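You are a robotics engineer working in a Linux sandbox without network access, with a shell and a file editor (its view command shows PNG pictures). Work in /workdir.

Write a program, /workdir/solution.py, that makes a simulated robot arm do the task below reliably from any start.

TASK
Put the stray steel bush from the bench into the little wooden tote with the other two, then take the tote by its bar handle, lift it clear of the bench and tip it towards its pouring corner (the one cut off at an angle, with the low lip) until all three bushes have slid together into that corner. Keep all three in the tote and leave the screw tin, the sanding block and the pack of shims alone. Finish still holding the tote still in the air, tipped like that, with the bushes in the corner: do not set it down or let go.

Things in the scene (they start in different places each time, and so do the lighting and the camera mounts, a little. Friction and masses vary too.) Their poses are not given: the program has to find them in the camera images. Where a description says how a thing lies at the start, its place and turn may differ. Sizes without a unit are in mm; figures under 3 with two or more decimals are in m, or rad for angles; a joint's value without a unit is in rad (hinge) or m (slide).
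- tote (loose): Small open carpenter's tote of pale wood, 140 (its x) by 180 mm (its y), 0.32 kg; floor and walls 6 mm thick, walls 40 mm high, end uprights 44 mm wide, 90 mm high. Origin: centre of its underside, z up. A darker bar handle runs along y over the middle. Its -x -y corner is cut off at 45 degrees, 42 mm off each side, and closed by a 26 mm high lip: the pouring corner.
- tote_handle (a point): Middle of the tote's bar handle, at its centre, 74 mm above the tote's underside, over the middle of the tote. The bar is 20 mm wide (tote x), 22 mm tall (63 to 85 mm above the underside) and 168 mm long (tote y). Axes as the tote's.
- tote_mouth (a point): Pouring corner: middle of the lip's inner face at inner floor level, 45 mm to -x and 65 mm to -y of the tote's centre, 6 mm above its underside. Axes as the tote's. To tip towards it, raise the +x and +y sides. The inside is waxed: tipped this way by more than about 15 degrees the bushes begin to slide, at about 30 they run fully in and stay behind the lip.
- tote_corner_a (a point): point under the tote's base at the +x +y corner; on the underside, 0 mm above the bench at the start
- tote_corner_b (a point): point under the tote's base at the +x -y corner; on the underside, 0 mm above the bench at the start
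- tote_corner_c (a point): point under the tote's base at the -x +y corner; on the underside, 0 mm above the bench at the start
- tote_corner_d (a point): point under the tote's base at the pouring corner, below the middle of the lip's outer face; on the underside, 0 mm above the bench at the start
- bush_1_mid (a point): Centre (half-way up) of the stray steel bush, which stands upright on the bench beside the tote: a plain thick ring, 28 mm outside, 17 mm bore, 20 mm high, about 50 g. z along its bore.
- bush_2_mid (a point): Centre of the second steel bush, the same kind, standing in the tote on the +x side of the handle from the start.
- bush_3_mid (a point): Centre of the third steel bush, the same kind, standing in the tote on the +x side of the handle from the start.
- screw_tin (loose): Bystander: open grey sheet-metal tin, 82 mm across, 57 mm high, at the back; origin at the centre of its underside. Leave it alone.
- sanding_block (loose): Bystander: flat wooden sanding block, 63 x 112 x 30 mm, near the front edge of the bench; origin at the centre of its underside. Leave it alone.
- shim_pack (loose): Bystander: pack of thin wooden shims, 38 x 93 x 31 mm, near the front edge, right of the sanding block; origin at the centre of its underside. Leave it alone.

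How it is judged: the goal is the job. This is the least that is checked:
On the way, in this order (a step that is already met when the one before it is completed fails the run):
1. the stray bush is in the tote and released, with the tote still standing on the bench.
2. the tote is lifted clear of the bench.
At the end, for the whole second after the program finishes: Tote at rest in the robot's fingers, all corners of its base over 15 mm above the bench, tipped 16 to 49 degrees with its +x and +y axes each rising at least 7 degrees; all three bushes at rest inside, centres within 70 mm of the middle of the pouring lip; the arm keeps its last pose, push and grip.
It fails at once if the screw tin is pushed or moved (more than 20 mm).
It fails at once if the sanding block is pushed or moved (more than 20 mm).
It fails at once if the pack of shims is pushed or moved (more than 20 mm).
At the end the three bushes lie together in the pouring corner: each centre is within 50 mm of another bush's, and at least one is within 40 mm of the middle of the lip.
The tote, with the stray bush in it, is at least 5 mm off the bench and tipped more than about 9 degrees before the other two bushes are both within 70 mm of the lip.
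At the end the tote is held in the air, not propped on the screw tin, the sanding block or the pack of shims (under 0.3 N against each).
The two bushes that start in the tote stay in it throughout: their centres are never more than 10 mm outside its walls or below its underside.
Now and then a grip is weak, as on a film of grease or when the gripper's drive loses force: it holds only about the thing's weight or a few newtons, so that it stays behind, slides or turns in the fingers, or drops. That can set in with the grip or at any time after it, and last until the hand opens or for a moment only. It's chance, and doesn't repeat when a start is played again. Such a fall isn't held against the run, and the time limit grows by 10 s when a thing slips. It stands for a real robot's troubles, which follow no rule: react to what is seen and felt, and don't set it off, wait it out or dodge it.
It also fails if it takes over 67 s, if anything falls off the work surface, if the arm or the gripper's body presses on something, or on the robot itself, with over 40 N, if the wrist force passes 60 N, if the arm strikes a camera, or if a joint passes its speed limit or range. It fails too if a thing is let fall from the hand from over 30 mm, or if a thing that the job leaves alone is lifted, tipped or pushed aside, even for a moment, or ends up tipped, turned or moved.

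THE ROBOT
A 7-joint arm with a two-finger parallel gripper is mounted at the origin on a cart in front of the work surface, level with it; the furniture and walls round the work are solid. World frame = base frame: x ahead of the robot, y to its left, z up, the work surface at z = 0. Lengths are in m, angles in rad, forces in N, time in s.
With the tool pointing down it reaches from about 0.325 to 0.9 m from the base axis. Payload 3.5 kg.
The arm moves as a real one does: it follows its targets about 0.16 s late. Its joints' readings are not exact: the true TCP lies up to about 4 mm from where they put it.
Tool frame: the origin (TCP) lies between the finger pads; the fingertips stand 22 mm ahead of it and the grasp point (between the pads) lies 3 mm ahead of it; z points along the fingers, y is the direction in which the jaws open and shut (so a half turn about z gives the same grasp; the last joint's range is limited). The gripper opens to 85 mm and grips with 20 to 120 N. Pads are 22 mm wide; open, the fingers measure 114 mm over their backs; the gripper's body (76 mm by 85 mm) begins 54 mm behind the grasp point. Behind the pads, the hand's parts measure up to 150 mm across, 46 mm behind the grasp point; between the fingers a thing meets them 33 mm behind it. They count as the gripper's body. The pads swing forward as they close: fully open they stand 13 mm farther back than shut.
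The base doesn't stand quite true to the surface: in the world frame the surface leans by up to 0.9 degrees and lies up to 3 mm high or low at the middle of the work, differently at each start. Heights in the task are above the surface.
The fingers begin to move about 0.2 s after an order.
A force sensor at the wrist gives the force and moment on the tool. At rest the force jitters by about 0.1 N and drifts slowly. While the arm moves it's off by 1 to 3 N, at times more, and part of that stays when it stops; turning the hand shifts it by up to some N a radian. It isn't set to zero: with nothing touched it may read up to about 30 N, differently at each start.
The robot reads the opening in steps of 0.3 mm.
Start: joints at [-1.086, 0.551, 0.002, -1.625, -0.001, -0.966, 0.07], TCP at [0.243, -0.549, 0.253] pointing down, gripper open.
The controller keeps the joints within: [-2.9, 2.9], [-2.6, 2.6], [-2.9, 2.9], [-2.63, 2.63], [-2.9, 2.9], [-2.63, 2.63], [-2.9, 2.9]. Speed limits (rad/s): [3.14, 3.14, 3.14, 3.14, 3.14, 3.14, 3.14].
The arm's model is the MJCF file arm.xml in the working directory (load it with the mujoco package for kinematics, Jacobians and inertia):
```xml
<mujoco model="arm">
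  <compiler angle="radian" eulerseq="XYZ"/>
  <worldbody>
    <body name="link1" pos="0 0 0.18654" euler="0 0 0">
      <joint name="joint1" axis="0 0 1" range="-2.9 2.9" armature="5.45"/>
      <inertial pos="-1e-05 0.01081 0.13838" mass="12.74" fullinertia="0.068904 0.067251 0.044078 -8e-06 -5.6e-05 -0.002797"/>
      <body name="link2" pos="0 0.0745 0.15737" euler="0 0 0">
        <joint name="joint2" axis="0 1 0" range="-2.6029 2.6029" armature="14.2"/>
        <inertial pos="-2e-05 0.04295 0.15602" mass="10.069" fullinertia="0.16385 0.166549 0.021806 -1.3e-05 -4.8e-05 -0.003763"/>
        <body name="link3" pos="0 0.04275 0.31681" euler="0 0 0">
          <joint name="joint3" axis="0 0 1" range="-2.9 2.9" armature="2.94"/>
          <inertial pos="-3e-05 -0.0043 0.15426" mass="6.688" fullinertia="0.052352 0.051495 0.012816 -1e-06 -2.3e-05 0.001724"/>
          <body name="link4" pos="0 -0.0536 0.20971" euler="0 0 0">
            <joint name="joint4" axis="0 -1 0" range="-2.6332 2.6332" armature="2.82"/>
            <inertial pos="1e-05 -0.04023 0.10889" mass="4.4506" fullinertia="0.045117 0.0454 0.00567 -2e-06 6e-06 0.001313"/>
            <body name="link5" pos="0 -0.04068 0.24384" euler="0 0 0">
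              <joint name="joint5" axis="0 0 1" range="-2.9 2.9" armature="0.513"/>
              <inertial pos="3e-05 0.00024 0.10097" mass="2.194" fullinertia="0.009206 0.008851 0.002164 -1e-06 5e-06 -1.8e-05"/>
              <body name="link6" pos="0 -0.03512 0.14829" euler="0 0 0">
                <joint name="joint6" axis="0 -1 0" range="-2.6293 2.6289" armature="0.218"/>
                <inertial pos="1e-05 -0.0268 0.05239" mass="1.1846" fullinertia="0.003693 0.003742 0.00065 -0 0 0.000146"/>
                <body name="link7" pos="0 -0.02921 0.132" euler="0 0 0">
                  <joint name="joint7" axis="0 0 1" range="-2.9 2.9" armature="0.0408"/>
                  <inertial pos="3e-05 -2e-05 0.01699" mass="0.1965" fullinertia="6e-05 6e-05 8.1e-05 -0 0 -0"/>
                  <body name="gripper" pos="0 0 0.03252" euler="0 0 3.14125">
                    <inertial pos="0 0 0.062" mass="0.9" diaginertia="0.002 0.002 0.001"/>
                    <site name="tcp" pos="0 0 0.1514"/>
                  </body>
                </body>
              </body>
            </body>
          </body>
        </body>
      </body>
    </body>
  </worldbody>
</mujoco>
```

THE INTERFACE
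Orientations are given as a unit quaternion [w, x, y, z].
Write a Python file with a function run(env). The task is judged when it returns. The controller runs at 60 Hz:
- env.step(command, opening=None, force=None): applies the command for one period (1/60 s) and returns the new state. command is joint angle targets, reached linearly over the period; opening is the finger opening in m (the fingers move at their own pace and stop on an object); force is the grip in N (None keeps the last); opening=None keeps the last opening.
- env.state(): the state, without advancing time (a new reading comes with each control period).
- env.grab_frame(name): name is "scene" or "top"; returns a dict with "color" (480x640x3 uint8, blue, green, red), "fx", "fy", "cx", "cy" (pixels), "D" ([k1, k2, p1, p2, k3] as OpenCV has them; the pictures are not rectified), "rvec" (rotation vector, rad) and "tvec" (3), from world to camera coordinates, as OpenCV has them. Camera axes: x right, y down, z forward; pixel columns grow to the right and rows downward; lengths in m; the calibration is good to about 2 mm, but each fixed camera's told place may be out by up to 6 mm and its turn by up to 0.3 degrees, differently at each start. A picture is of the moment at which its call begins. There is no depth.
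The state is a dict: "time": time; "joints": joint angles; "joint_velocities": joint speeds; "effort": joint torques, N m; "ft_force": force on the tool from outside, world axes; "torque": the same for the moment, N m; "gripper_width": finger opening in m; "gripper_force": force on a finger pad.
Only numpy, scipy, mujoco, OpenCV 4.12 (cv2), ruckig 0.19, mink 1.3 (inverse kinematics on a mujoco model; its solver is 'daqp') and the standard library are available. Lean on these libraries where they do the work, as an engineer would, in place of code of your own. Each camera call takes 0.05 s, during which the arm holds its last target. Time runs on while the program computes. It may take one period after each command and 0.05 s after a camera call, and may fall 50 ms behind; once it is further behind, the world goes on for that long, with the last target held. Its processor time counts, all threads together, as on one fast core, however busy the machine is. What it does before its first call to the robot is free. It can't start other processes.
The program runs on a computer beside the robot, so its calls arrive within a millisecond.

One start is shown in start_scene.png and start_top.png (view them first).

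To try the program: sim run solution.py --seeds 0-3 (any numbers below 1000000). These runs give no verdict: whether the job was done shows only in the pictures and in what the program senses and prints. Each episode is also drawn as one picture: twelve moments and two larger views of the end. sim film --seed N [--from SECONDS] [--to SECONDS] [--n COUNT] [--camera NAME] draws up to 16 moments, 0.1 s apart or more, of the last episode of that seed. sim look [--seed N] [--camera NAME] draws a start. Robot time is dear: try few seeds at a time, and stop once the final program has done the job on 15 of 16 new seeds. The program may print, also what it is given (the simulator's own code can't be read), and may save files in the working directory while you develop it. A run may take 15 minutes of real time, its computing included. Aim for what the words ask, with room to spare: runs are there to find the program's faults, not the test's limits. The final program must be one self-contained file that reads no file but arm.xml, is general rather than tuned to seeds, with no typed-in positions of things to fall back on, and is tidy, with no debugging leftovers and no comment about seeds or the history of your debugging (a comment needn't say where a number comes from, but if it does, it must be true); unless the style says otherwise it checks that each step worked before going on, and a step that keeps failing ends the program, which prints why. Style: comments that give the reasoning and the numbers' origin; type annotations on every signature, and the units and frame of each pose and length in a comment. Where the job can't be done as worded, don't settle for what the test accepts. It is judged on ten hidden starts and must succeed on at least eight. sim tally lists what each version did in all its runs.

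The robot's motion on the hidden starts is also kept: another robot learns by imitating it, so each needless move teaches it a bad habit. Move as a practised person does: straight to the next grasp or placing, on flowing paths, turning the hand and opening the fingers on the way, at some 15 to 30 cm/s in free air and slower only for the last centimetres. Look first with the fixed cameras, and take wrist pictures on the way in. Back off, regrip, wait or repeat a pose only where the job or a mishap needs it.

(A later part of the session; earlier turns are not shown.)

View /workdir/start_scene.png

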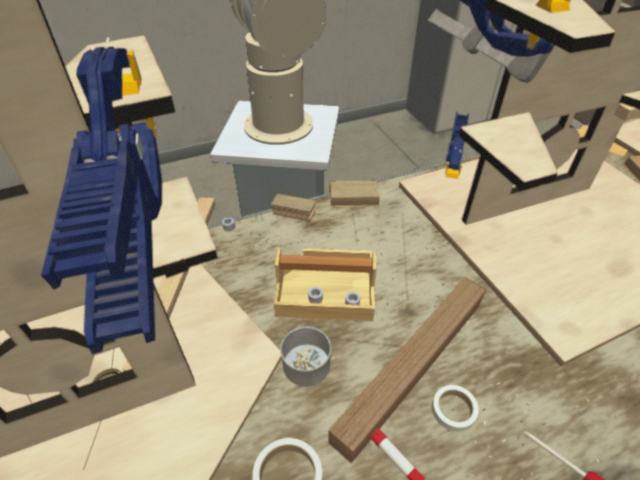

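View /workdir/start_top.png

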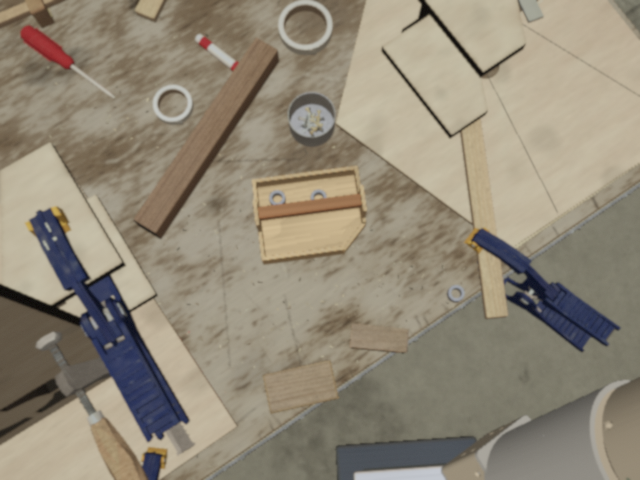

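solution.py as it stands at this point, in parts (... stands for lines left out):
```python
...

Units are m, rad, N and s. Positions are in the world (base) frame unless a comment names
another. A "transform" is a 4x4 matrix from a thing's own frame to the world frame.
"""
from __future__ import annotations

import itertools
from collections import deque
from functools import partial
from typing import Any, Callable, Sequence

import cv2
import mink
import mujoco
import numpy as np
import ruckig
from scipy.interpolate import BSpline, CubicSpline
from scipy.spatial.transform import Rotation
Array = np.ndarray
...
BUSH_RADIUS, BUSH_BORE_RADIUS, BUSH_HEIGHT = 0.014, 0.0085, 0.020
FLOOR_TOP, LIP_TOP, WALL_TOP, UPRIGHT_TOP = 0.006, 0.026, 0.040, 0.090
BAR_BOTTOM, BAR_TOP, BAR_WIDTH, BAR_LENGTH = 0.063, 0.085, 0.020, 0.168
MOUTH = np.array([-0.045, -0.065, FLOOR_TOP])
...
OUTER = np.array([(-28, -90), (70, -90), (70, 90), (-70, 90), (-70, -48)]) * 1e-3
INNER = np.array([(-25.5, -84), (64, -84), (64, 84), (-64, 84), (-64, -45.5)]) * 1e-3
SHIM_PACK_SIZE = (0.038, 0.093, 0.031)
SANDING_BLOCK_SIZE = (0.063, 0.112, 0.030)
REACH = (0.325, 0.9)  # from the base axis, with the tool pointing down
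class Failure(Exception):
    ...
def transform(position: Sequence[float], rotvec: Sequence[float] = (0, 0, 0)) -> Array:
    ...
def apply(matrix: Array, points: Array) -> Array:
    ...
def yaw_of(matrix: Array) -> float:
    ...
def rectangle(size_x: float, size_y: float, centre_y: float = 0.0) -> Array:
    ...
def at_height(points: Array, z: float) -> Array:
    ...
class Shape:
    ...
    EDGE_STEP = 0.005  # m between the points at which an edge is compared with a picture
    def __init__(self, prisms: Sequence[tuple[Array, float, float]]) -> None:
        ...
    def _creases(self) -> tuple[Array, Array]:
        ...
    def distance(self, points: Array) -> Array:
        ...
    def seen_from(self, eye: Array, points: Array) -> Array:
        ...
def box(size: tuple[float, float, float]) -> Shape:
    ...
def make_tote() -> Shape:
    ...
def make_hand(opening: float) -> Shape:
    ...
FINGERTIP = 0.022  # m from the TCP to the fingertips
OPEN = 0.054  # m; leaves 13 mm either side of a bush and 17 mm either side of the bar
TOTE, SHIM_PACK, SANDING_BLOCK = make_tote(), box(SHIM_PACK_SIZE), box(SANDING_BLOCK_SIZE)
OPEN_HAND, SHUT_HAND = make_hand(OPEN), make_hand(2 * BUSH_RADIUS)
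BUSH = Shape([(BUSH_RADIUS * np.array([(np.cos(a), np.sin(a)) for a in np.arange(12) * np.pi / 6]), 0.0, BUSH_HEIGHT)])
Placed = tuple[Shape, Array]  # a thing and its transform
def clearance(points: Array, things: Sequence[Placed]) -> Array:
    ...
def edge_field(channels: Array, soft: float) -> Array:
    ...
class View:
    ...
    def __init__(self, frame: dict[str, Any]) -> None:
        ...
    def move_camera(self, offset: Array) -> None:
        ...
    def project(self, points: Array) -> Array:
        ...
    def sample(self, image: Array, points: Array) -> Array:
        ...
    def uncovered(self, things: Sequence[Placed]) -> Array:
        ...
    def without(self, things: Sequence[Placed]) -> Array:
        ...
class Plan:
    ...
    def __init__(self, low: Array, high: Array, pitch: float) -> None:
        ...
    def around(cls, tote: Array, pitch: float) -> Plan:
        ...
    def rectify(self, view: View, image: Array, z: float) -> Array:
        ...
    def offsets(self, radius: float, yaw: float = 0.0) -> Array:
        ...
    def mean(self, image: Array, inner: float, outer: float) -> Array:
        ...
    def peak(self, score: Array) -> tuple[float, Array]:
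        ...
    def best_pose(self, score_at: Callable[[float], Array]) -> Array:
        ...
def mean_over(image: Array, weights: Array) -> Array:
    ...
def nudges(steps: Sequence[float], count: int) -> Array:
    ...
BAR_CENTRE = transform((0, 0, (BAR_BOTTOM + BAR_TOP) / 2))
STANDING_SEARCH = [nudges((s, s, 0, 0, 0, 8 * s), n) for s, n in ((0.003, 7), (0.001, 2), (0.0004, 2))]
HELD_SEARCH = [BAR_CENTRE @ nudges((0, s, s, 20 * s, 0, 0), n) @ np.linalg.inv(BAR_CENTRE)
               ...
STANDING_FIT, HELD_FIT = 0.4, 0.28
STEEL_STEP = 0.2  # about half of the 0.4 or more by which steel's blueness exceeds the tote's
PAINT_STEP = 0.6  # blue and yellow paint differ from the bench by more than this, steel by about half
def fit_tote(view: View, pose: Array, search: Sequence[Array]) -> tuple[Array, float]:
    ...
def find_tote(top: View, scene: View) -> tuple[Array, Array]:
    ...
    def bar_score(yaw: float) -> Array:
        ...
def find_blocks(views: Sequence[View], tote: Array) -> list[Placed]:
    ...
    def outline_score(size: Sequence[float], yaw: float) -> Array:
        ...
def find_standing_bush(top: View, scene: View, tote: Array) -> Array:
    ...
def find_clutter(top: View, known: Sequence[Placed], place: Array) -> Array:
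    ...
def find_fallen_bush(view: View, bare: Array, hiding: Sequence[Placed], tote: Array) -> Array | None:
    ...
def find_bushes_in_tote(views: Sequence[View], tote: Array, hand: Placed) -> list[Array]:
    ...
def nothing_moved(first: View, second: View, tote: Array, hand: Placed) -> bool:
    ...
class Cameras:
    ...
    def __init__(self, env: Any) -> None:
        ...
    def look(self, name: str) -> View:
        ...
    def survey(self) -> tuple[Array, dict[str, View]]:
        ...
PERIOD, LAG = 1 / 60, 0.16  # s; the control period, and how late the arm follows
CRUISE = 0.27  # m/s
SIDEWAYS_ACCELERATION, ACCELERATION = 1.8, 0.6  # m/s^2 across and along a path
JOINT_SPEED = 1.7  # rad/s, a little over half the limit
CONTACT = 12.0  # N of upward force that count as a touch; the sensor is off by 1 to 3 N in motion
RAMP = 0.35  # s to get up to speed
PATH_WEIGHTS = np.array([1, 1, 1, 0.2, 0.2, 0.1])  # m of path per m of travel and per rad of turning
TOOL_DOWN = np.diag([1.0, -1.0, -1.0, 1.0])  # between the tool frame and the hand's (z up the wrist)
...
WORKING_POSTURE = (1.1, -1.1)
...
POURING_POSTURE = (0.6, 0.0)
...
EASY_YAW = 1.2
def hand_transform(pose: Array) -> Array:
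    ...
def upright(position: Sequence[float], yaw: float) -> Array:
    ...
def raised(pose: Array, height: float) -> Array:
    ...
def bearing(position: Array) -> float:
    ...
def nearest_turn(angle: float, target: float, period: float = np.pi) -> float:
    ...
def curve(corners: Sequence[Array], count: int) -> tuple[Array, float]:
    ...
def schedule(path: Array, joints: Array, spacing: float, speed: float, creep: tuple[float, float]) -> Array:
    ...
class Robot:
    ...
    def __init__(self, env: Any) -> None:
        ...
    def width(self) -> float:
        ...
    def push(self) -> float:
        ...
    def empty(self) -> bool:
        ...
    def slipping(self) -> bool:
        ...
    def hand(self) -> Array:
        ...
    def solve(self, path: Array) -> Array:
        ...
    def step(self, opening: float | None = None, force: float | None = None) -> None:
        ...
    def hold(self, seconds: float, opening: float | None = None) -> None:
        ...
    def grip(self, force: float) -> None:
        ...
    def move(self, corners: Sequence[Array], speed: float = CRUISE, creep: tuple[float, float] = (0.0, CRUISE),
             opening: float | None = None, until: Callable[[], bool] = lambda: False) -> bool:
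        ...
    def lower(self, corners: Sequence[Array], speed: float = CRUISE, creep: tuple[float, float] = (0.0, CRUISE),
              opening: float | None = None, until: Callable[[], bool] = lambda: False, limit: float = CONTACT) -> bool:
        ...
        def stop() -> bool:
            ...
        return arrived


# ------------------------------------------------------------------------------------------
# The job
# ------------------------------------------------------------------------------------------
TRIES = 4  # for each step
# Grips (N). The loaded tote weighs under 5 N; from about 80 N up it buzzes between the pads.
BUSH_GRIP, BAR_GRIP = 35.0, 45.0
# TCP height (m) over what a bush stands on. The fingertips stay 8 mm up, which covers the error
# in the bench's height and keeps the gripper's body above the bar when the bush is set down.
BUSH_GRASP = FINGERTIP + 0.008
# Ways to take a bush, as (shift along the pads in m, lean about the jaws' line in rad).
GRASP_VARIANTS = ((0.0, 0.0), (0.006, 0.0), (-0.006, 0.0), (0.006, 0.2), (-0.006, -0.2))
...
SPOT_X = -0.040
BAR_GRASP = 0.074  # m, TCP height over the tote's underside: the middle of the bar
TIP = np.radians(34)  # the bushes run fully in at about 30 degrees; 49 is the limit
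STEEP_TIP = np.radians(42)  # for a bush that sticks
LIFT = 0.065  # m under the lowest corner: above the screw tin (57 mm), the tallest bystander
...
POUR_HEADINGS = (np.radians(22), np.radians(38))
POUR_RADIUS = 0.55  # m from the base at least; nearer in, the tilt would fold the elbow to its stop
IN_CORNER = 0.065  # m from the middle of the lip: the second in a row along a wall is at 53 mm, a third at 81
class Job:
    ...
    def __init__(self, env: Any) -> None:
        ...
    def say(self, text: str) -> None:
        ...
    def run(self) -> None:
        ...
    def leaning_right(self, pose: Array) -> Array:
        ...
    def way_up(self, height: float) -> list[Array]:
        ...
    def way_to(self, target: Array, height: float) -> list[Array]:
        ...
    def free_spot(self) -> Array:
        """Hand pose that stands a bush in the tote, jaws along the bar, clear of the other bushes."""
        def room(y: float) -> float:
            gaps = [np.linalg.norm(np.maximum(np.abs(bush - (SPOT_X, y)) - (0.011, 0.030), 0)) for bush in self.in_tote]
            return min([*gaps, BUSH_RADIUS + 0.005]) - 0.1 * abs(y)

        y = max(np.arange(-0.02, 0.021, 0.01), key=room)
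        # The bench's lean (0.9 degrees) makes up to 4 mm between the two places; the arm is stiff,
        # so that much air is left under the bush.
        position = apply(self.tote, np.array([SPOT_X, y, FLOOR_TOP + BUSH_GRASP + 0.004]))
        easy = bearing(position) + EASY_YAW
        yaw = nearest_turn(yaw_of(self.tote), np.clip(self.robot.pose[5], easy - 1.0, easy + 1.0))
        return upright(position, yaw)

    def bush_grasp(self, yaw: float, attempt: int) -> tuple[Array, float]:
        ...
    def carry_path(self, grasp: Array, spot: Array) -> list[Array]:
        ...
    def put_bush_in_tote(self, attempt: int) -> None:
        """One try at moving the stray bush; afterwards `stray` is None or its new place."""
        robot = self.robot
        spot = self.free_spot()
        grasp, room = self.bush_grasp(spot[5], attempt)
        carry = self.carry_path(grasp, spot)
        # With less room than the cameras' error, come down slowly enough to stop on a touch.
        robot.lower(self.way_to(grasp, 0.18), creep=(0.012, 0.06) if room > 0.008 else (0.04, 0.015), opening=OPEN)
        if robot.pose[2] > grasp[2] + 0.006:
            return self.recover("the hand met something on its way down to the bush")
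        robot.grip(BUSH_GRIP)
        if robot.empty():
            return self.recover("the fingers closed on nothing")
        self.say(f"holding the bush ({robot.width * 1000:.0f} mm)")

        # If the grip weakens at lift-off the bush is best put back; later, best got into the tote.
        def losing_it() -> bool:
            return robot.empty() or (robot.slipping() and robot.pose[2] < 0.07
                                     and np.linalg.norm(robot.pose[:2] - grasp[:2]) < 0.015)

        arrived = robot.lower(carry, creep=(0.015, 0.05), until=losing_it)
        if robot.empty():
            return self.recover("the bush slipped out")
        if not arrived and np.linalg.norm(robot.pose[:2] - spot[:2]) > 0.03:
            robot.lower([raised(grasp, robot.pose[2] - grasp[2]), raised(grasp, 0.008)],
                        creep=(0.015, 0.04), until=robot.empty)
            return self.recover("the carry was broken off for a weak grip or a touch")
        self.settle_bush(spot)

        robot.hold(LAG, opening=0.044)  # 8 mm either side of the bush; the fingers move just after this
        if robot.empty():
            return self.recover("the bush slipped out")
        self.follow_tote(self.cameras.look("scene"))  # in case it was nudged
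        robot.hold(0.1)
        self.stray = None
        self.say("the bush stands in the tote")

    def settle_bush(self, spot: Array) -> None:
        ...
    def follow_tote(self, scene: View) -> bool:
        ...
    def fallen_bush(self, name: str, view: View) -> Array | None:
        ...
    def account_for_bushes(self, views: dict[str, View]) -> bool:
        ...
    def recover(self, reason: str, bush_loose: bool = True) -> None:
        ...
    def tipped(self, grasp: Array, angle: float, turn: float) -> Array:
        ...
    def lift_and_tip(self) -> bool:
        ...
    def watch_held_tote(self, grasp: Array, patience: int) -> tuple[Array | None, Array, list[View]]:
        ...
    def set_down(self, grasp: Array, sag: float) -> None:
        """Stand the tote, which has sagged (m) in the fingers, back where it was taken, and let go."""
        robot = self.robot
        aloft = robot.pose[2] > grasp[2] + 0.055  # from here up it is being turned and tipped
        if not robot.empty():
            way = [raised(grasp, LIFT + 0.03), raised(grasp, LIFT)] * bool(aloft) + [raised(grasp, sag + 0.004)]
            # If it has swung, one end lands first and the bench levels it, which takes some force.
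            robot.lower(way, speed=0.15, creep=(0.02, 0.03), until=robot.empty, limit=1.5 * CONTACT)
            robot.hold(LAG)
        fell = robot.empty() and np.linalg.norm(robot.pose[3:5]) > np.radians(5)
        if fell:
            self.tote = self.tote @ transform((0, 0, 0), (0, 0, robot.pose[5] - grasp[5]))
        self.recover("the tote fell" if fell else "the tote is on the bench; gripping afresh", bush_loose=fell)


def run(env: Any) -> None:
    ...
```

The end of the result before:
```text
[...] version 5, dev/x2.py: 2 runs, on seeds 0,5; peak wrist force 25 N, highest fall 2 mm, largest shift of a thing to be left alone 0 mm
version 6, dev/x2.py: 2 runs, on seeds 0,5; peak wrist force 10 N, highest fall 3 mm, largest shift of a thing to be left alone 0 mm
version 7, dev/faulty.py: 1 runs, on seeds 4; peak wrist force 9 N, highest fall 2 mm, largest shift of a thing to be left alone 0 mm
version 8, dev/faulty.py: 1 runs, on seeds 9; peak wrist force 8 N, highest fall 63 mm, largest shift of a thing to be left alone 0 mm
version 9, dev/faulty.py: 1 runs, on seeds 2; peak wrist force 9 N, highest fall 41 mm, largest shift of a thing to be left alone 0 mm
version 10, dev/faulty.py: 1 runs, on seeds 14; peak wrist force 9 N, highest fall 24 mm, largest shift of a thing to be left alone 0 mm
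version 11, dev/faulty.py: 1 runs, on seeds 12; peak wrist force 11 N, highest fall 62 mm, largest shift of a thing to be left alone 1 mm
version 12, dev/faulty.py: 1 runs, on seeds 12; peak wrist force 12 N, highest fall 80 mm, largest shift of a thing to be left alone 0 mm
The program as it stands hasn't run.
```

```bash
cd /workdir; python - <<'E'
s=open('solution.py').read()
def rep(a,b):
    global s
    assert s.count(a)==1,a
    s=s.replace(a,b)
rep("from about 80 N up it buzzes between the pads.","at 80 N and more it can buzz between the pads.")
rep("""        if fell:
            self.tote = self.tote @""","""        if robot.empty():  # it lands turned as far as the hand had turned it
            self.tote = self.tote @""")
rep("""        carry = self.carry_path(grasp, spot)
""","""        # A bush held off the pads' middle (m, along them) shares the gap evenly with the fingers.
        off_middle = apply(np.linalg.inv(hand_transform(grasp)), at_height(self.stray, BUSH_HEIGHT / 2))[0]
        spot[:3] -= hand_transform(spot)[:3, 0] * off_middle / 2
        carry = self.carry_path(grasp, spot)
""")
rep("""        def room(y: float) -> float:
""","""        def room(y: float) -> float:
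            \"\"\"Gap (m) from the fingers' footprint at y (m, tote frame) to the bushes, favouring the middle.\"\"\"
""")
rep("from collections import deque\nfrom functools import partial\n","from collections import deque\nfrom functools import partial\n")
open('solution.py','w').write(s)
E
sed -n '1,/^# Motion/p' solution.py | head -c 29000
```

```bash
cd /workdir; sim run solution.py --seeds 100-103
```

```text
"""Put the stray bush into the tote, then lift the tote and tip it towards its pouring corner.

Units are m, rad, N and s. Positions are in the world (base) frame unless a comment names
another. A "transform" is a 4x4 matrix from a thing's own frame to the world frame.
"""
from __future__ import annotations

import itertools
from collections import deque
from functools import partial
from typing import Any, Callable, Sequence

import cv2
import mink
import mujoco
import numpy as np
import ruckig
from scipy.interpolate import BSpline, CubicSpline
from scipy.spatial.transform import Rotation

Array = np.ndarray
cv2.setNumThreads(1)  # processor time of all threads counts, so more threads gain nothing

# ------------------------------------------------------------------------------------------
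# The things, from the task's description (m, each in its own frame, origin on the underside)
# ------------------------------------------------------------------------------------------
BUSH_RADIUS, BUSH_BORE_RADIUS, BUSH_HEIGHT = 0.014, 0.0085, 0.020
FLOOR_TOP, LIP_TOP, WALL_TOP, UPRIGHT_TOP = 0.006, 0.026, 0.040, 0.090
BAR_BOTTOM, BAR_TOP, BAR_WIDTH, BAR_LENGTH = 0.063, 0.085, 0.020, 0.168
MOUTH = np.array([-0.045, -0.065, FLOOR_TOP])
# The walls' outer and inner faces in plan; the last corner and the first bound the lip.
OUTER = np.array([(-28, -90), (70, -90), (70, 90), (-70, 90), (-70, -48)]) * 1e-3
INNER = np.array([(-25.5, -84), (64, -84), (64, 84), (-64, 84), (-64, -45.5)]) * 1e-3
SHIM_PACK_SIZE = (0.038, 0.093, 0.031)
SANDING_BLOCK_SIZE = (0.063, 0.112, 0.030)
REACH = (0.325, 0.9)  # from the base axis, with the tool pointing down


class Failure(Exception):
    """A step that can't be done or keeps failing; the text says why."""


def transform(position: Sequence[float], rotvec: Sequence[float] = (0, 0, 0)) -> Array:
    """4x4 transform from a position (m) and a rotation vector (rad)."""
    matrix = np.eye(4)
    matrix[:3, :3] = Rotation.from_rotvec(rotvec).as_matrix()
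    matrix[:3, 3] = position
    return matrix


def apply(matrix: Array, points: Array) -> Array:
    """Points (..., 3; m) carried by a transform, or (n, 3) by a stack of transforms."""
    offset = matrix[:3, 3] if matrix.ndim == 2 else matrix[:, None, :3, 3]
    return points @ np.swapaxes(matrix[..., :3, :3], -1, -2) + offset


def yaw_of(matrix: Array) -> float:
    """Heading (rad, about world z) of a transform's x axis."""
    return float(np.arctan2(matrix[1, 0], matrix[0, 0]))


def rectangle(size_x: float, size_y: float, centre_y: float = 0.0) -> Array:
    """Corners (4, 2; m), counter-clockwise, of a rectangle centred on the y axis."""
    return np.array([(-1, -1), (1, -1), (1, 1), (-1, 1)]) * (size_x / 2, size_y / 2) + (0, centre_y)


def at_height(points: Array, z: float) -> Array:
    """Plan points (..., 2; m) raised to the height z (m)."""
    return np.concatenate([points, np.full((*np.shape(points)[:-1], 1), z)], axis=-1)


class Shape:
    """A rigid thing made of upright convex prisms, each (plan corners, bottom, top) in m."""

    EDGE_STEP = 0.005  # m between the points at which an edge is compared with a picture

    def __init__(self, prisms: Sequence[tuple[Array, float, float]]) -> None:
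        self.prisms = prisms
        meshes, geoms = "", ""
        for i, (plan, bottom, top) in enumerate(prisms):
            vertices = np.vstack([at_height(plan, bottom), at_height(plan, top)])
            meshes += f'<mesh name="m{i}" vertex="{" ".join(map(str, vertices.ravel()))}"/>'
            geoms += f'<geom type="mesh" mesh="m{i}"/>'
        self.model = mujoco.MjModel.from_xml_string(
            f"<mujoco><asset>{meshes}</asset><worldbody>{geoms}</worldbody></mujoco>")
        self.data = mujoco.MjData(self.model)
        mujoco.mj_forward(self.model, self.data)
        self.edge_points, self.edge_directions = self._creases()

    def _creases(self) -> tuple[Array, Array]:
        """Points on the thing's real edges, and the edges' directions (own frame, m)."""
        points, directions = [], []
        for plan, bottom, top in self.prisms:
            low, high = at_height(plan, bottom), at_height(plan, top)
            for a, b in [*zip(low, np.roll(low, 1, 0)), *zip(high, np.roll(high, 1, 0)), *zip(low, high)]:
                count = max(1, round(np.linalg.norm(b - a) / self.EDGE_STEP))
                points += [a + (b - a) * (i + 0.5) / count for i in range(count)]
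                directions += [(b - a) / np.linalg.norm(b - a)] * count
        points, directions = np.array(points), np.array(directions)
        # Where two prisms join flush, half of a small ring round the edge is in wood: no crease.
        across = np.cross(directions, (0.3, 0.5, 0.8))
        across /= np.linalg.norm(across, axis=1, keepdims=True)
        inside = np.mean([
            self.distance(points + 3e-4 * (np.cos(a) * across + np.sin(a) * np.cross(directions, across))) < 0
            for a in np.linspace(0, 2 * np.pi, 24, endpoint=False)], axis=0)
        keep = (np.abs(inside - 0.5) > 0.06) & (inside < 0.95)
        _, once = np.unique(np.round(points[keep], 4), axis=0, return_index=True)
        return points[keep][once], directions[keep][once]

    def distance(self, points: Array) -> Array:
        """Lower bound (m) of the distance from points (own frame) to the thing; < 0 inside."""
        gaps = []
        for plan, bottom, top in self.prisms:
            sides = np.roll(plan, -1, 0) - plan
            normals = sides[:, ::-1] * (1, -1) / np.linalg.norm(sides, axis=1, keepdims=True)
            sideways = (points[..., :2] @ normals.T - (plan * normals).sum(1)).max(-1)
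            gaps.append(np.maximum(sideways, np.maximum(bottom - points[..., 2], points[..., 2] - top)))
        return np.min(gaps, axis=0)

    def seen_from(self, eye: Array, points: Array) -> Array:
        """Which points the thing doesn't hide from the eye (both in its own frame, m)."""
        rays = points - eye
        ranges = np.linalg.norm(rays, axis=1)
        hits, geoms = np.empty(len(points)), np.empty(len(points), np.int32)
        mujoco.mj_multiRay(self.model, self.data, eye, (rays / ranges[:, None]).ravel(), None, True,
                           -1, geoms, hits, None, len(points), 10.0)
        return (hits < 0) | (hits > ranges - 0.001)


def box(size: tuple[float, float, float]) -> Shape:
    """A plain block of the given size (m)."""
    return Shape([(rectangle(size[0], size[1]), 0.0, size[2])])


def make_tote() -> Shape:
    """Floor, four walls, lip, two uprights and the bar."""
    prisms = [(OUTER, 0.0, FLOOR_TOP)]
    for i in range(5):
        j = (i + 1) % 5
        plan = np.array([OUTER[i], OUTER[j], INNER[j], INNER[i]])
        prisms.append((plan, FLOOR_TOP, LIP_TOP if j == 0 else WALL_TOP))
    prisms += [(rectangle(0.044, 0.006, y), WALL_TOP, UPRIGHT_TOP) for y in (-0.087, 0.087)]
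    return Shape([*prisms, (rectangle(BAR_WIDTH, BAR_LENGTH), BAR_BOTTOM, BAR_TOP)])


def make_hand(opening: float) -> Shape:
    """Envelope of fingers, links, body and wrist at an opening (m); origin at the TCP, z up the wrist."""
    fingers = [(rectangle(0.022, 0.0145, side * (opening + 0.0145) / 2), -FINGERTIP, 0.012) for side in (-1, 1)]
    return Shape([*fingers,
                  (rectangle(0.027, opening + 0.060), 0.012, 0.030),
                  (rectangle(0.039, opening + 0.095), 0.030, 0.075),
                  (rectangle(0.076, 0.085), 0.051, 0.300)])


FINGERTIP = 0.022  # m from the TCP to the fingertips
OPEN = 0.054  # m; leaves 13 mm either side of a bush and 17 mm either side of the bar
TOTE, SHIM_PACK, SANDING_BLOCK = make_tote(), box(SHIM_PACK_SIZE), box(SANDING_BLOCK_SIZE)
OPEN_HAND, SHUT_HAND = make_hand(OPEN), make_hand(2 * BUSH_RADIUS)
BUSH = Shape([(BUSH_RADIUS * np.array([(np.cos(a), np.sin(a)) for a in np.arange(12) * np.pi / 6]), 0.0, BUSH_HEIGHT)])
Placed = tuple[Shape, Array]  # a thing and its transform


def clearance(points: Array, things: Sequence[Placed]) -> Array:
    """Distance (m) from each set of world points (..., n, 3; m) to the nearest of the things."""
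    return np.min([shape.distance(apply(np.linalg.inv(pose), points)).min(-1) for shape, pose in things], axis=0)


# ------------------------------------------------------------------------------------------
# Vision
# ------------------------------------------------------------------------------------------
def edge_field(channels: Array, soft: float) -> Array:
    """Edge direction as (cos 2a, sin 2a) of the normal, scaled to 0..1 by the edge's strength.

    Doubling the angle makes light-to-dark and dark-to-light alike, and lets the bench's
    stains average out. `soft` is the step per pixel at which the strength is 0.7.
    """
    gx, gy = (cv2.Sobel(channels, -1, *order, scale=1 / 8) for order in ((1, 0), (0, 1)))
    total = np.ones((1, channels.shape[2]), np.float32)
    xx, yy, xy = (cv2.transform(product, total) for product in (gx * gx, gy * gy, gx * gy))
    scale = 1 / np.sqrt((xx + yy + 1e-9) * (xx + yy + soft ** 2))
    return cv2.merge([(xx - yy) * scale, 2 * xy * scale])


class View:
    """One undistorted picture with its camera."""

    def __init__(self, frame: dict[str, Any]) -> None:
        intrinsics = np.array([[frame["fx"], 0, frame["cx"]], [0, frame["fy"], frame["cy"]], [0, 0, 1]])
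        to_camera = transform(frame["tvec"], frame["rvec"])
        self.matrix = intrinsics @ to_camera[:3]  # world (m) to homogeneous pixels
        self.eye = np.linalg.inv(to_camera)[:3, 3]
        picture = cv2.undistort(frame["color"], intrinsics, np.asarray(frame["D"]))
        # In log colour a change of lighting is only an offset. The channels are brightness and
        # two colour ratios; in blue/red, steel is high, the tote low and its bar lowest.
        mix = np.float32([[1 / 3, 1 / 3, 1 / 3], [2, 0, -2], [0, 2, -2]])
        self.channels = cv2.transform(cv2.log(picture.astype(np.float32) + 8), mix)
        self.blueness = self.channels[..., 1] / 2
        self.edges = edge_field(self.channels, 0.15)

    def move_camera(self, offset: Array) -> None:
        """Correct the camera's told place by an offset (m)."""
        self.matrix, self.eye = self.matrix @ transform(-offset), self.eye + offset

    def project(self, points: Array) -> Array:
        """Pixels (..., 2) of world points (..., 3; m)."""
        scaled = points @ self.matrix[:, :3].T + self.matrix[:, 3]
        return scaled[..., :2] / scaled[..., 2:]

    def sample(self, image: Array, points: Array) -> Array:
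        """Values of one of this view's images at world points (rows, columns, 3; m)."""
        return cv2.remap(image, self.project(points).astype(np.float32), None, cv2.INTER_LINEAR,
                         borderMode=cv2.BORDER_REPLICATE)

    def uncovered(self, things: Sequence[Placed]) -> Array:
        """Image that is 0 on the things' outlines, grown by 2 pixels, and 1 elsewhere."""
        mask = np.ones(self.blueness.shape, np.float32)
        for shape, pose in things:
            for plan, bottom, top in shape.prisms:
                corners = self.project(apply(pose, np.vstack([at_height(plan, bottom), at_height(plan, top)])))
                cv2.fillConvexPoly(mask, cv2.convexHull(corners.round().astype(np.int32)), 0)
        return cv2.erode(mask, np.ones((5, 5)))

    def without(self, things: Sequence[Placed]) -> Array:
        """The blueness with each thing painted over in that of the bench round it."""
        blueness = self.blueness.copy()
        for thing in things:
            patch = cv2.dilate(1 - self.uncovered([thing]), np.ones((3, 3)))
            blueness[patch > 0] = np.median(blueness[cv2.dilate(patch, np.ones((7, 7))) > patch])
        return blueness


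class Plan:
    """A level square grid in the world, onto which pictures are rectified (columns x, rows y)."""

    def __init__(self, low: Array, high: Array, pitch: float) -> None:
        self.pitch = pitch  # m per cell; low and high are the (x, y) corners in m
        self.xy = np.dstack(np.meshgrid(np.arange(low[0], high[0], pitch), np.arange(low[1], high[1], pitch)))
        radius = np.linalg.norm(self.xy, axis=2)
        self.reachable = (radius > REACH[0]) & (radius < REACH[1])

    @classmethod
    def around(cls, tote: Array, pitch: float) -> Plan:
        """The grid (pitch in m) over the bench within 0.36 m of the tote."""
        return cls(tote[:2, 3] - 0.36, tote[:2, 3] + 0.36, pitch)

    def rectify(self, view: View, image: Array, z: float) -> Array:
        """One of the view's images as it would lie on the plane at height z (m)."""
        x, y = self.xy[0, 0]
        cell_to_world = np.array([[self.pitch, 0, x], [0, self.pitch, y], [0, 0, z], [0, 0, 1]])
        return cv2.warpPerspective(image, view.matrix @ cell_to_world, self.xy.shape[1::-1],
                                   flags=cv2.INTER_LINEAR | cv2.WARP_INVERSE_MAP, borderMode=cv2.BORDER_REPLICATE)

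    def offsets(self, radius: float, yaw: float = 0.0) -> Array:
        """Cells (n, n, 2; m) of a filter kernel, in a frame turned by yaw (rad)."""
        steps = np.arange(-round(radius / self.pitch), round(radius / self.pitch) + 1) * self.pitch
        return np.dstack(np.meshgrid(steps, steps)) @ transform((0, 0, 0), (0, 0, yaw))[:2, :2]

    def mean(self, image: Array, inner: float, outer: float) -> Array:
        """Mean of a rectified image over a ring (radii in m) round each cell."""
        radius = np.linalg.norm(self.offsets(outer), axis=2)
        return mean_over(image, (radius >= inner) & (radius <= outer))

    def peak(self, score: Array) -> tuple[float, Array]:
        """The highest score and its place (x, y; m)."""
        return float(score.max()), self.xy.reshape(-1, 2)[score.argmax()]

    def best_pose(self, score_at: Callable[[float], Array]) -> Array:
        """Transform on the bench at which a score map, given per yaw (rad), is highest."""
        peaks = [(*self.peak(score_at(yaw)), yaw) for yaw in np.radians(np.arange(0, 180, 6))]
        _, place, yaw = max(peaks, key=lambda peak: peak[0])
        return transform((*place, 0), (0, 0, yaw))


def mean_over(image: Array, weights: Array) -> Array:
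    """Weighted mean of an image round each cell."""
    return cv2.filter2D(image, -1, (weights / weights.sum()).astype(np.float32))


def nudges(steps: Sequence[float], count: int) -> Array:
    """Transforms on a grid of +-count steps along (x, y, z; m) and about (x, y, z; rad)."""
    grid = np.array(list(itertools.product(
        *(np.arange(-count, count + 1) * step if step else [0.0] for step in steps))))
    stack = np.tile(np.eye(4), (len(grid), 1, 1))
    stack[:, :3, :3] = Rotation.from_rotvec(grid[:, 3:]).as_matrix()
    stack[:, :3, 3] = grid[:, :3]
    return stack


# Coarse-to-fine searches, as moves in the tote's frame. Standing, it can be off along the bench
# and in yaw; in the jaws, it can slide along the pads and swing about the line between them.
BAR_CENTRE = transform((0, 0, (BAR_BOTTOM + BAR_TOP) / 2))
STANDING_SEARCH = [nudges((s, s, 0, 0, 0, 8 * s), n) for s, n in ((0.003, 7), (0.001, 2), (0.0004, 2))]
HELD_SEARCH = [BAR_CENTRE @ nudges((0, s, s, 20 * s, 0, 0), n) @ np.linalg.inv(BAR_CENTRE)
               for s, n in ((0.003, 8), (0.001, 2), (0.0004, 2))]
# Edge fits: the standing tote gives 0.45 to 0.65, the tipped one 0.4 and up, clutter about 0.2.
STANDING_FIT, HELD_FIT = 0.4, 0.28
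STEEL_STEP = 0.2  # about half of the 0.4 or more by which steel's blueness exceeds the tote's
PAINT_STEP = 0.6  # blue and yellow paint differ from the bench by more than this, steel by about half


def fit_tote(view: View, pose: Array, search: Sequence[Array]) -> tuple[Array, float]:
    """The transform near `pose` at which the tote's edges fit the picture best, and the fit (0..1)."""
    for level, moves in enumerate(search):
        seen = TOTE.seen_from(apply(np.linalg.inv(pose), view.eye), TOTE.edge_points)
        chosen = np.flatnonzero(seen)[::1 if level else 4]
        points, directions = TOTE.edge_points[chosen], TOTE.edge_directions[chosen]
        along = view.project(apply(pose, points + 0.001 * directions)) - view.project(apply(pose, points))
        angle = 2 * np.arctan2(along[:, 0], -along[:, 1])
        weight = np.linalg.norm(along, axis=1)  # an edge seen end-on counts for little
        wanted = np.stack([np.cos(angle), np.sin(angle)], axis=1) * (weight / weight.sum())[:, None]
        trials = pose @ moves
        fits = view.sample(view.edges, apply(trials, points)).reshape(len(trials), -1) @ wanted.ravel()
        pose = trials[fits.argmax()]
    return pose, float(fits.max())


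def find_tote(top: View, scene: View) -> tuple[Array, Array]:
    """The standing tote's transform as each of the two cameras has it."""
    rows, columns = top.blueness.shape
    ground = np.array([(0, 0, 1), (columns, 0, 1), (0, rows, 1), (columns, rows, 1)]) @ np.linalg.inv(
        top.matrix[:, [0, 1, 3]]).T
    ground = ground[:, :2] / ground[:, 2:]
    plan = Plan(ground.min(0), np.minimum(ground.max(0), REACH[1]), 0.004)
    blueness = plan.rectify(top, top.blueness, BAR_TOP)
    blueness = np.minimum(blueness, np.median(blueness))  # so that blue clutter makes no contrast

    def bar_score(yaw: float) -> Array:
        """How much redder a strip of the bar's size is than the strips on both sides of it."""
        x, y = np.moveaxis(plan.offsets(0.088, yaw), 2, 0)
        left, bar, right = (
            mean_over(blueness, (np.abs(x - side * BAR_WIDTH) < BAR_WIDTH / 2) & (np.abs(y) < BAR_LENGTH / 2))
            for side in (-1, 0, 1))
        return (np.minimum(left, right) - bar) * plan.reachable

    # The bar leaves a half turn open; the edges of the cut corner settle it.
    guess = plan.best_pose(bar_score)
    ways = [[fit_tote(view, guess @ transform((0, 0, 0), (0, 0, turn)), STANDING_SEARCH) for view in (top, scene)]
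            for turn in (0.0, np.pi)]
    (by_top, top_fit), (by_scene, scene_fit) = max(ways, key=lambda way: way[0][1] + way[1][1])
    if min(top_fit, scene_fit) < STANDING_FIT:
        raise Failure(f"no tote is seen standing on the bench (edge fits {top_fit:.2f}, {scene_fit:.2f})")
    return by_top, by_scene


def find_blocks(views: Sequence[View], tote: Array) -> list[Placed]:
    """Shim pack and sanding block, by their top faces' outlines, on which the cameras agree."""
    plan = Plan.around(tote, 0.004)
    height = SHIM_PACK_SIZE[2]
    field = sum(edge_field(plan.rectify(view, cv2.GaussianBlur(view.channels, (0, 0), 0.8), height), 0.05)
                * plan.rectify(view, view.uncovered([(TOTE, tote)]), height)[..., None] for view in views)

    def outline_score(size: Sequence[float], yaw: float) -> Array:
        """Edges along the long sides plus edges across them at the ends."""
        beyond = np.abs(plan.offsets(0.068, yaw)) - np.array(size[:2]) / 2
        line, sides = np.exp(-0.5 * (beyond.max(2) / 0.002) ** 2), beyond[..., 0] > beyond[..., 1]
        kernel = line * sides / (line * sides).sum() - line * ~sides / (line * ~sides).sum()
        return cv2.filter2D(field @ np.float32([np.cos(2 * yaw), np.sin(2 * yaw)]), -1, kernel.astype(np.float32))

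    return [(shape, plan.best_pose(partial(outline_score, size)))
            for shape, size in ((SHIM_PACK, SHIM_PACK_SIZE), (SANDING_BLOCK, SANDING_BLOCK_SIZE))]


def find_standing_bush(top: View, scene: View, tote: Array) -> Array:
    """Place (x, y; m) of the stray bush: a steel ring from above and a steel spot from the side."""
    plan = Plan.around(tote, 0.0015)
    above, side = plan.rectify(top, top.blueness, BUSH_HEIGHT), plan.rectify(scene, scene.blueness, BUSH_HEIGHT / 2)
    rim = plan.mean(above, BUSH_BORE_RADIUS, BUSH_RADIUS)
    ring = rim - np.maximum(plan.mean(above, 0, 0.006), plan.mean(above, 0.017, 0.023))
    spot = plan.mean(side, 0, 0.012) - plan.mean(side, 0.018, 0.024)
    painted = cv2.dilate(above, np.ones((31, 31))) > np.median(above) + PAINT_STEP
    on_bench = plan.rectify(top, top.uncovered([(TOTE, tote)]), BUSH_HEIGHT)
    score, place = plan.peak(ring * on_bench * (plan.reachable & ~painted & (spot > 0.05)))
    if score < 0.09:  # a bush scores about 0.2
        raise Failure("no stray bush is seen on the bench")
    return place


def find_clutter(top: View, known: Sequence[Placed], place: Array) -> Array:
    """Points (n, 3; m) on whatever else stands near a place (x, y; m).

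    One picture doesn't give heights. A long edge is taken for a board or a slat, which only the
    fingers can meet, and bright paint for a clamp, which reaches the links above them.
    """
    plan, z = Plan(place - 0.09, place + 0.09, 0.003), 0.04
    free = plan.rectify(top, cv2.erode(top.uncovered(known), np.ones((3, 3))), z) > 0.99
    edges = (plan.rectify(top, np.linalg.norm(top.edges, axis=2), z) > 0.55) & free
    _, labels, stats, _ = cv2.connectedComponentsWithStats(edges.astype(np.uint8))
    long = stats[:, [cv2.CC_STAT_WIDTH, cv2.CC_STAT_HEIGHT]].max(1) * plan.pitch > 0.025  # stains give short ones
    blueness = plan.rectify(top, top.blueness, z)
    painted = (np.abs(blueness - np.median(blueness)) > PAINT_STEP) & free
    return np.vstack([at_height(plan.xy[long[labels] & edges], 0.025), at_height(plan.xy[painted], 0.065)])


def find_fallen_bush(view: View, bare: Array, hiding: Sequence[Placed], tote: Array) -> Array | None:
    """Place (x, y; m) of a bush, upright or lying, as a steel spot that the bare bench's blueness lacks."""
    plan, z = Plan.around(tote, 0.002), 0.011  # m; its centre is 10 mm up if upright, 14 if lying
    free = plan.rectify(view, view.uncovered(hiding), z)
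    change = plan.rectify(view, view.blueness - bare, z) * free
    spot = plan.mean(change, 0, BUSH_RADIUS) - 2 * plan.mean(np.abs(change), 0.023, 0.029)
    score, place = plan.peak(spot * plan.reachable)
    distance = np.linalg.norm(plan.xy - place, axis=2)
    if score < 0.07 or free[distance < BUSH_RADIUS].mean() < 0.9:  # too faint, or partly hidden
        return None
    # Seen at a slant the spot is longer than the filter, so its centroid is the better place.
    return plan.xy[(distance < 0.03) & (change > 0.5 * change[distance < BUSH_RADIUS].max())].mean(0)


def find_bushes_in_tote(views: Sequence[View], tote: Array, hand: Placed) -> list[Array]:
    """Places (x, y; m, tote frame) on the floor where what is seen of a bush's room is steel."""
    plan = Plan(INNER.min(0) + 0.002, INNER.max(0), 0.004)
    inside = np.all(np.abs(plan.xy) < INNER.max(0) - 0.011, axis=2)
    layers = []  # per view and height: the world points, and a vote of +1 (steel), -2 (wood) or 0 (hidden)
    for view, z in itertools.product(views, FLOOR_TOP + np.array([0.005, 0.017])):
        points = at_height(plan.xy, z)
        seen = TOTE.seen_from(apply(np.linalg.inv(tote), view.eye), points.reshape(-1, 3)).reshape(inside.shape)
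        # Only rays that would end well inside the tote count: the bench beyond it is bluer too.
        backed = cv2.erode(1 - view.uncovered([(TOTE, tote)]), np.ones((9, 9)))
        seen = seen * view.sample(backed, apply(tote, points))
        wood = np.median(view.sample(view.blueness, apply(tote, TOTE.edge_points)[None]))
        steel = view.sample(view.blueness, apply(tote, points)) > wood + STEEL_STEP
        layers.append((view, apply(tote, points), np.where(steel, 1, -2) * seen))
    # Each bush found covers its own pixels, so that they can't vote for another along the same rays.
    bushes, covering = [], [hand]
    while len(bushes) < 4:
        masks = {view: view.uncovered(covering) for view in views}
        votes = np.mean([vote * view.sample(masks[view], points) for view, points, vote in layers], axis=0)
        score = plan.mean(votes, BUSH_BORE_RADIUS, 0.013) * inside
        for bush in bushes:
            score[np.linalg.norm(plan.xy - bush, axis=2) < 0.022] = 0
        support, place = plan.peak(score)
        if support < 0.1:  # a tenth of its room seen, and all of that steel
            break
        bushes.append(place)
        covering.append((BUSH, tote @ transform((*place, FLOOR_TOP))))
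    return bushes


def nothing_moved(first: View, second: View, tote: Array, hand: Placed) -> bool:
    """Whether the tote and the bushes in it are the same, to about a pixel, in two pictures."""
    changed = np.abs(cv2.blur(second.blueness - first.blueness, (3, 3))) > STEEL_STEP / 2
    return np.sum(changed * (1 - first.uncovered([(TOTE, tote)])) * first.uncovered([hand])) < 8  # pixels


class Cameras:
    """The two fixed cameras, brought to agree on where the tote stands."""

    def __init__(self, env: Any) -> None:
        self.env = env
        self.offsets = {"top": np.zeros(3), "scene": np.zeros(3)}  # m, corrections to the told places

    def look(self, name: str) -> View:
        """Take a picture."""
        view = View(self.env.grab_frame(name))
        view.move_camera(self.offsets[name])
        return view

    def survey(self) -> tuple[Array, dict[str, View]]:
        """With the arm out of the way: the tote's transform, and both pictures."""
        views = {name: self.look(name) for name in self.offsets}
        by_top, by_scene = find_tote(views["top"], views["scene"])
        # The cameras' errors are independent, so a mean beats either. The scene camera is the
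        # nearer, but it looks down at a slant, which makes it the worse along its line of sight.
        gap = by_scene[:3, 3] - by_top[:3, 3]
        sight = (by_scene[:3, 3] - views["scene"].eye) * (1, 1, 0)
        lengthwise = sight * (gap @ sight) / (sight @ sight)
        place = by_top[:3, 3] + 0.35 * lengthwise + 0.55 * (gap - lengthwise)
        for name, pose in (("top", by_top), ("scene", by_scene)):
            self.offsets[name] += place - pose[:3, 3]
            views[name].move_camera(place - pose[:3, 3])
        return transform(place, (0, 0, yaw_of(by_top + by_scene))), views


# ------------------------------------------------------------------------------------------
# Motion. A hand pose is (x, y, z, tilt_x, tilt_y, yaw, joint_3, joint_5): the TCP's position
```

```text
seed 100: ran (13.87 s, 0.49 s of it while the program computed)
  peaks (forces smoothed over 0.04 s; joint_speed as a share of its limit): {'wrist_N': 8.76, 'joint_speed': 0.54}
  printed:
      4.8 s  holding the bush (26 mm)
      7.6 s  the bush stands in the tote
     10.0 s  holding the bar (20 mm)
     12.6 s  tipped 33 degrees (sag -1 mm); bushes seen [24, 27] mm from the lip
seed 101: ran (12.99 s, 0.49 s of it while the program computed)
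  peaks (forces smoothed over 0.04 s; joint_speed as a share of its limit): {'wrist_N': 9.85, 'joint_speed': 0.54}
  printed:
      4.7 s  holding the bush (26 mm)
      7.0 s  the bush stands in the tote
      9.4 s  holding the bar (19 mm)
     11.7 s  tipped 32 degrees (sag 8 mm); bushes seen [24, 35] mm from the lip
seed 102: ran (13.36 s, 0.49 s of it while the program computed)
  peaks (forces smoothed over 0.04 s; joint_speed as a share of its limit): {'wrist_N': 8.41, 'joint_speed': 0.56}
  printed:
      4.5 s  holding the bush (26 mm)
      7.1 s  the bush stands in the tote
      9.5 s  holding the bar (20 mm)
     12.1 s  tipped 34 degrees (sag 5 mm); bushes seen [23, 24] mm from the lip
seed 103: ran (17.09 s, 0.47 s of it while the program computed)
  peaks (forces smoothed over 0.04 s; joint_speed as a share of its limit): {'wrist_N': 9.0, 'joint_speed': 0.56}
  printed:
      5.1 s  holding the bush (26 mm)
      7.9 s  the bush stands in the tote
     10.3 s  holding the bar (19 mm)
     11.4 s  the tote slipped out
     11.4 s  the tote is on the bench; gripping afresh
     13.1 s  holding the bar (19 mm)
     15.8 s  tipped 34 degrees (sag 6 mm); bushes seen [23, 31] mm from the lip
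seed 100 drawn, picture: /workdir/pics/film_35_100.png
seed 101 drawn, picture: /workdir/pics/film_35_101.png
seed 102 drawn, picture: /workdir/pics/film_35_102.png
seed 103 drawn, picture: /workdir/pics/film_35_103.png
4 run
```

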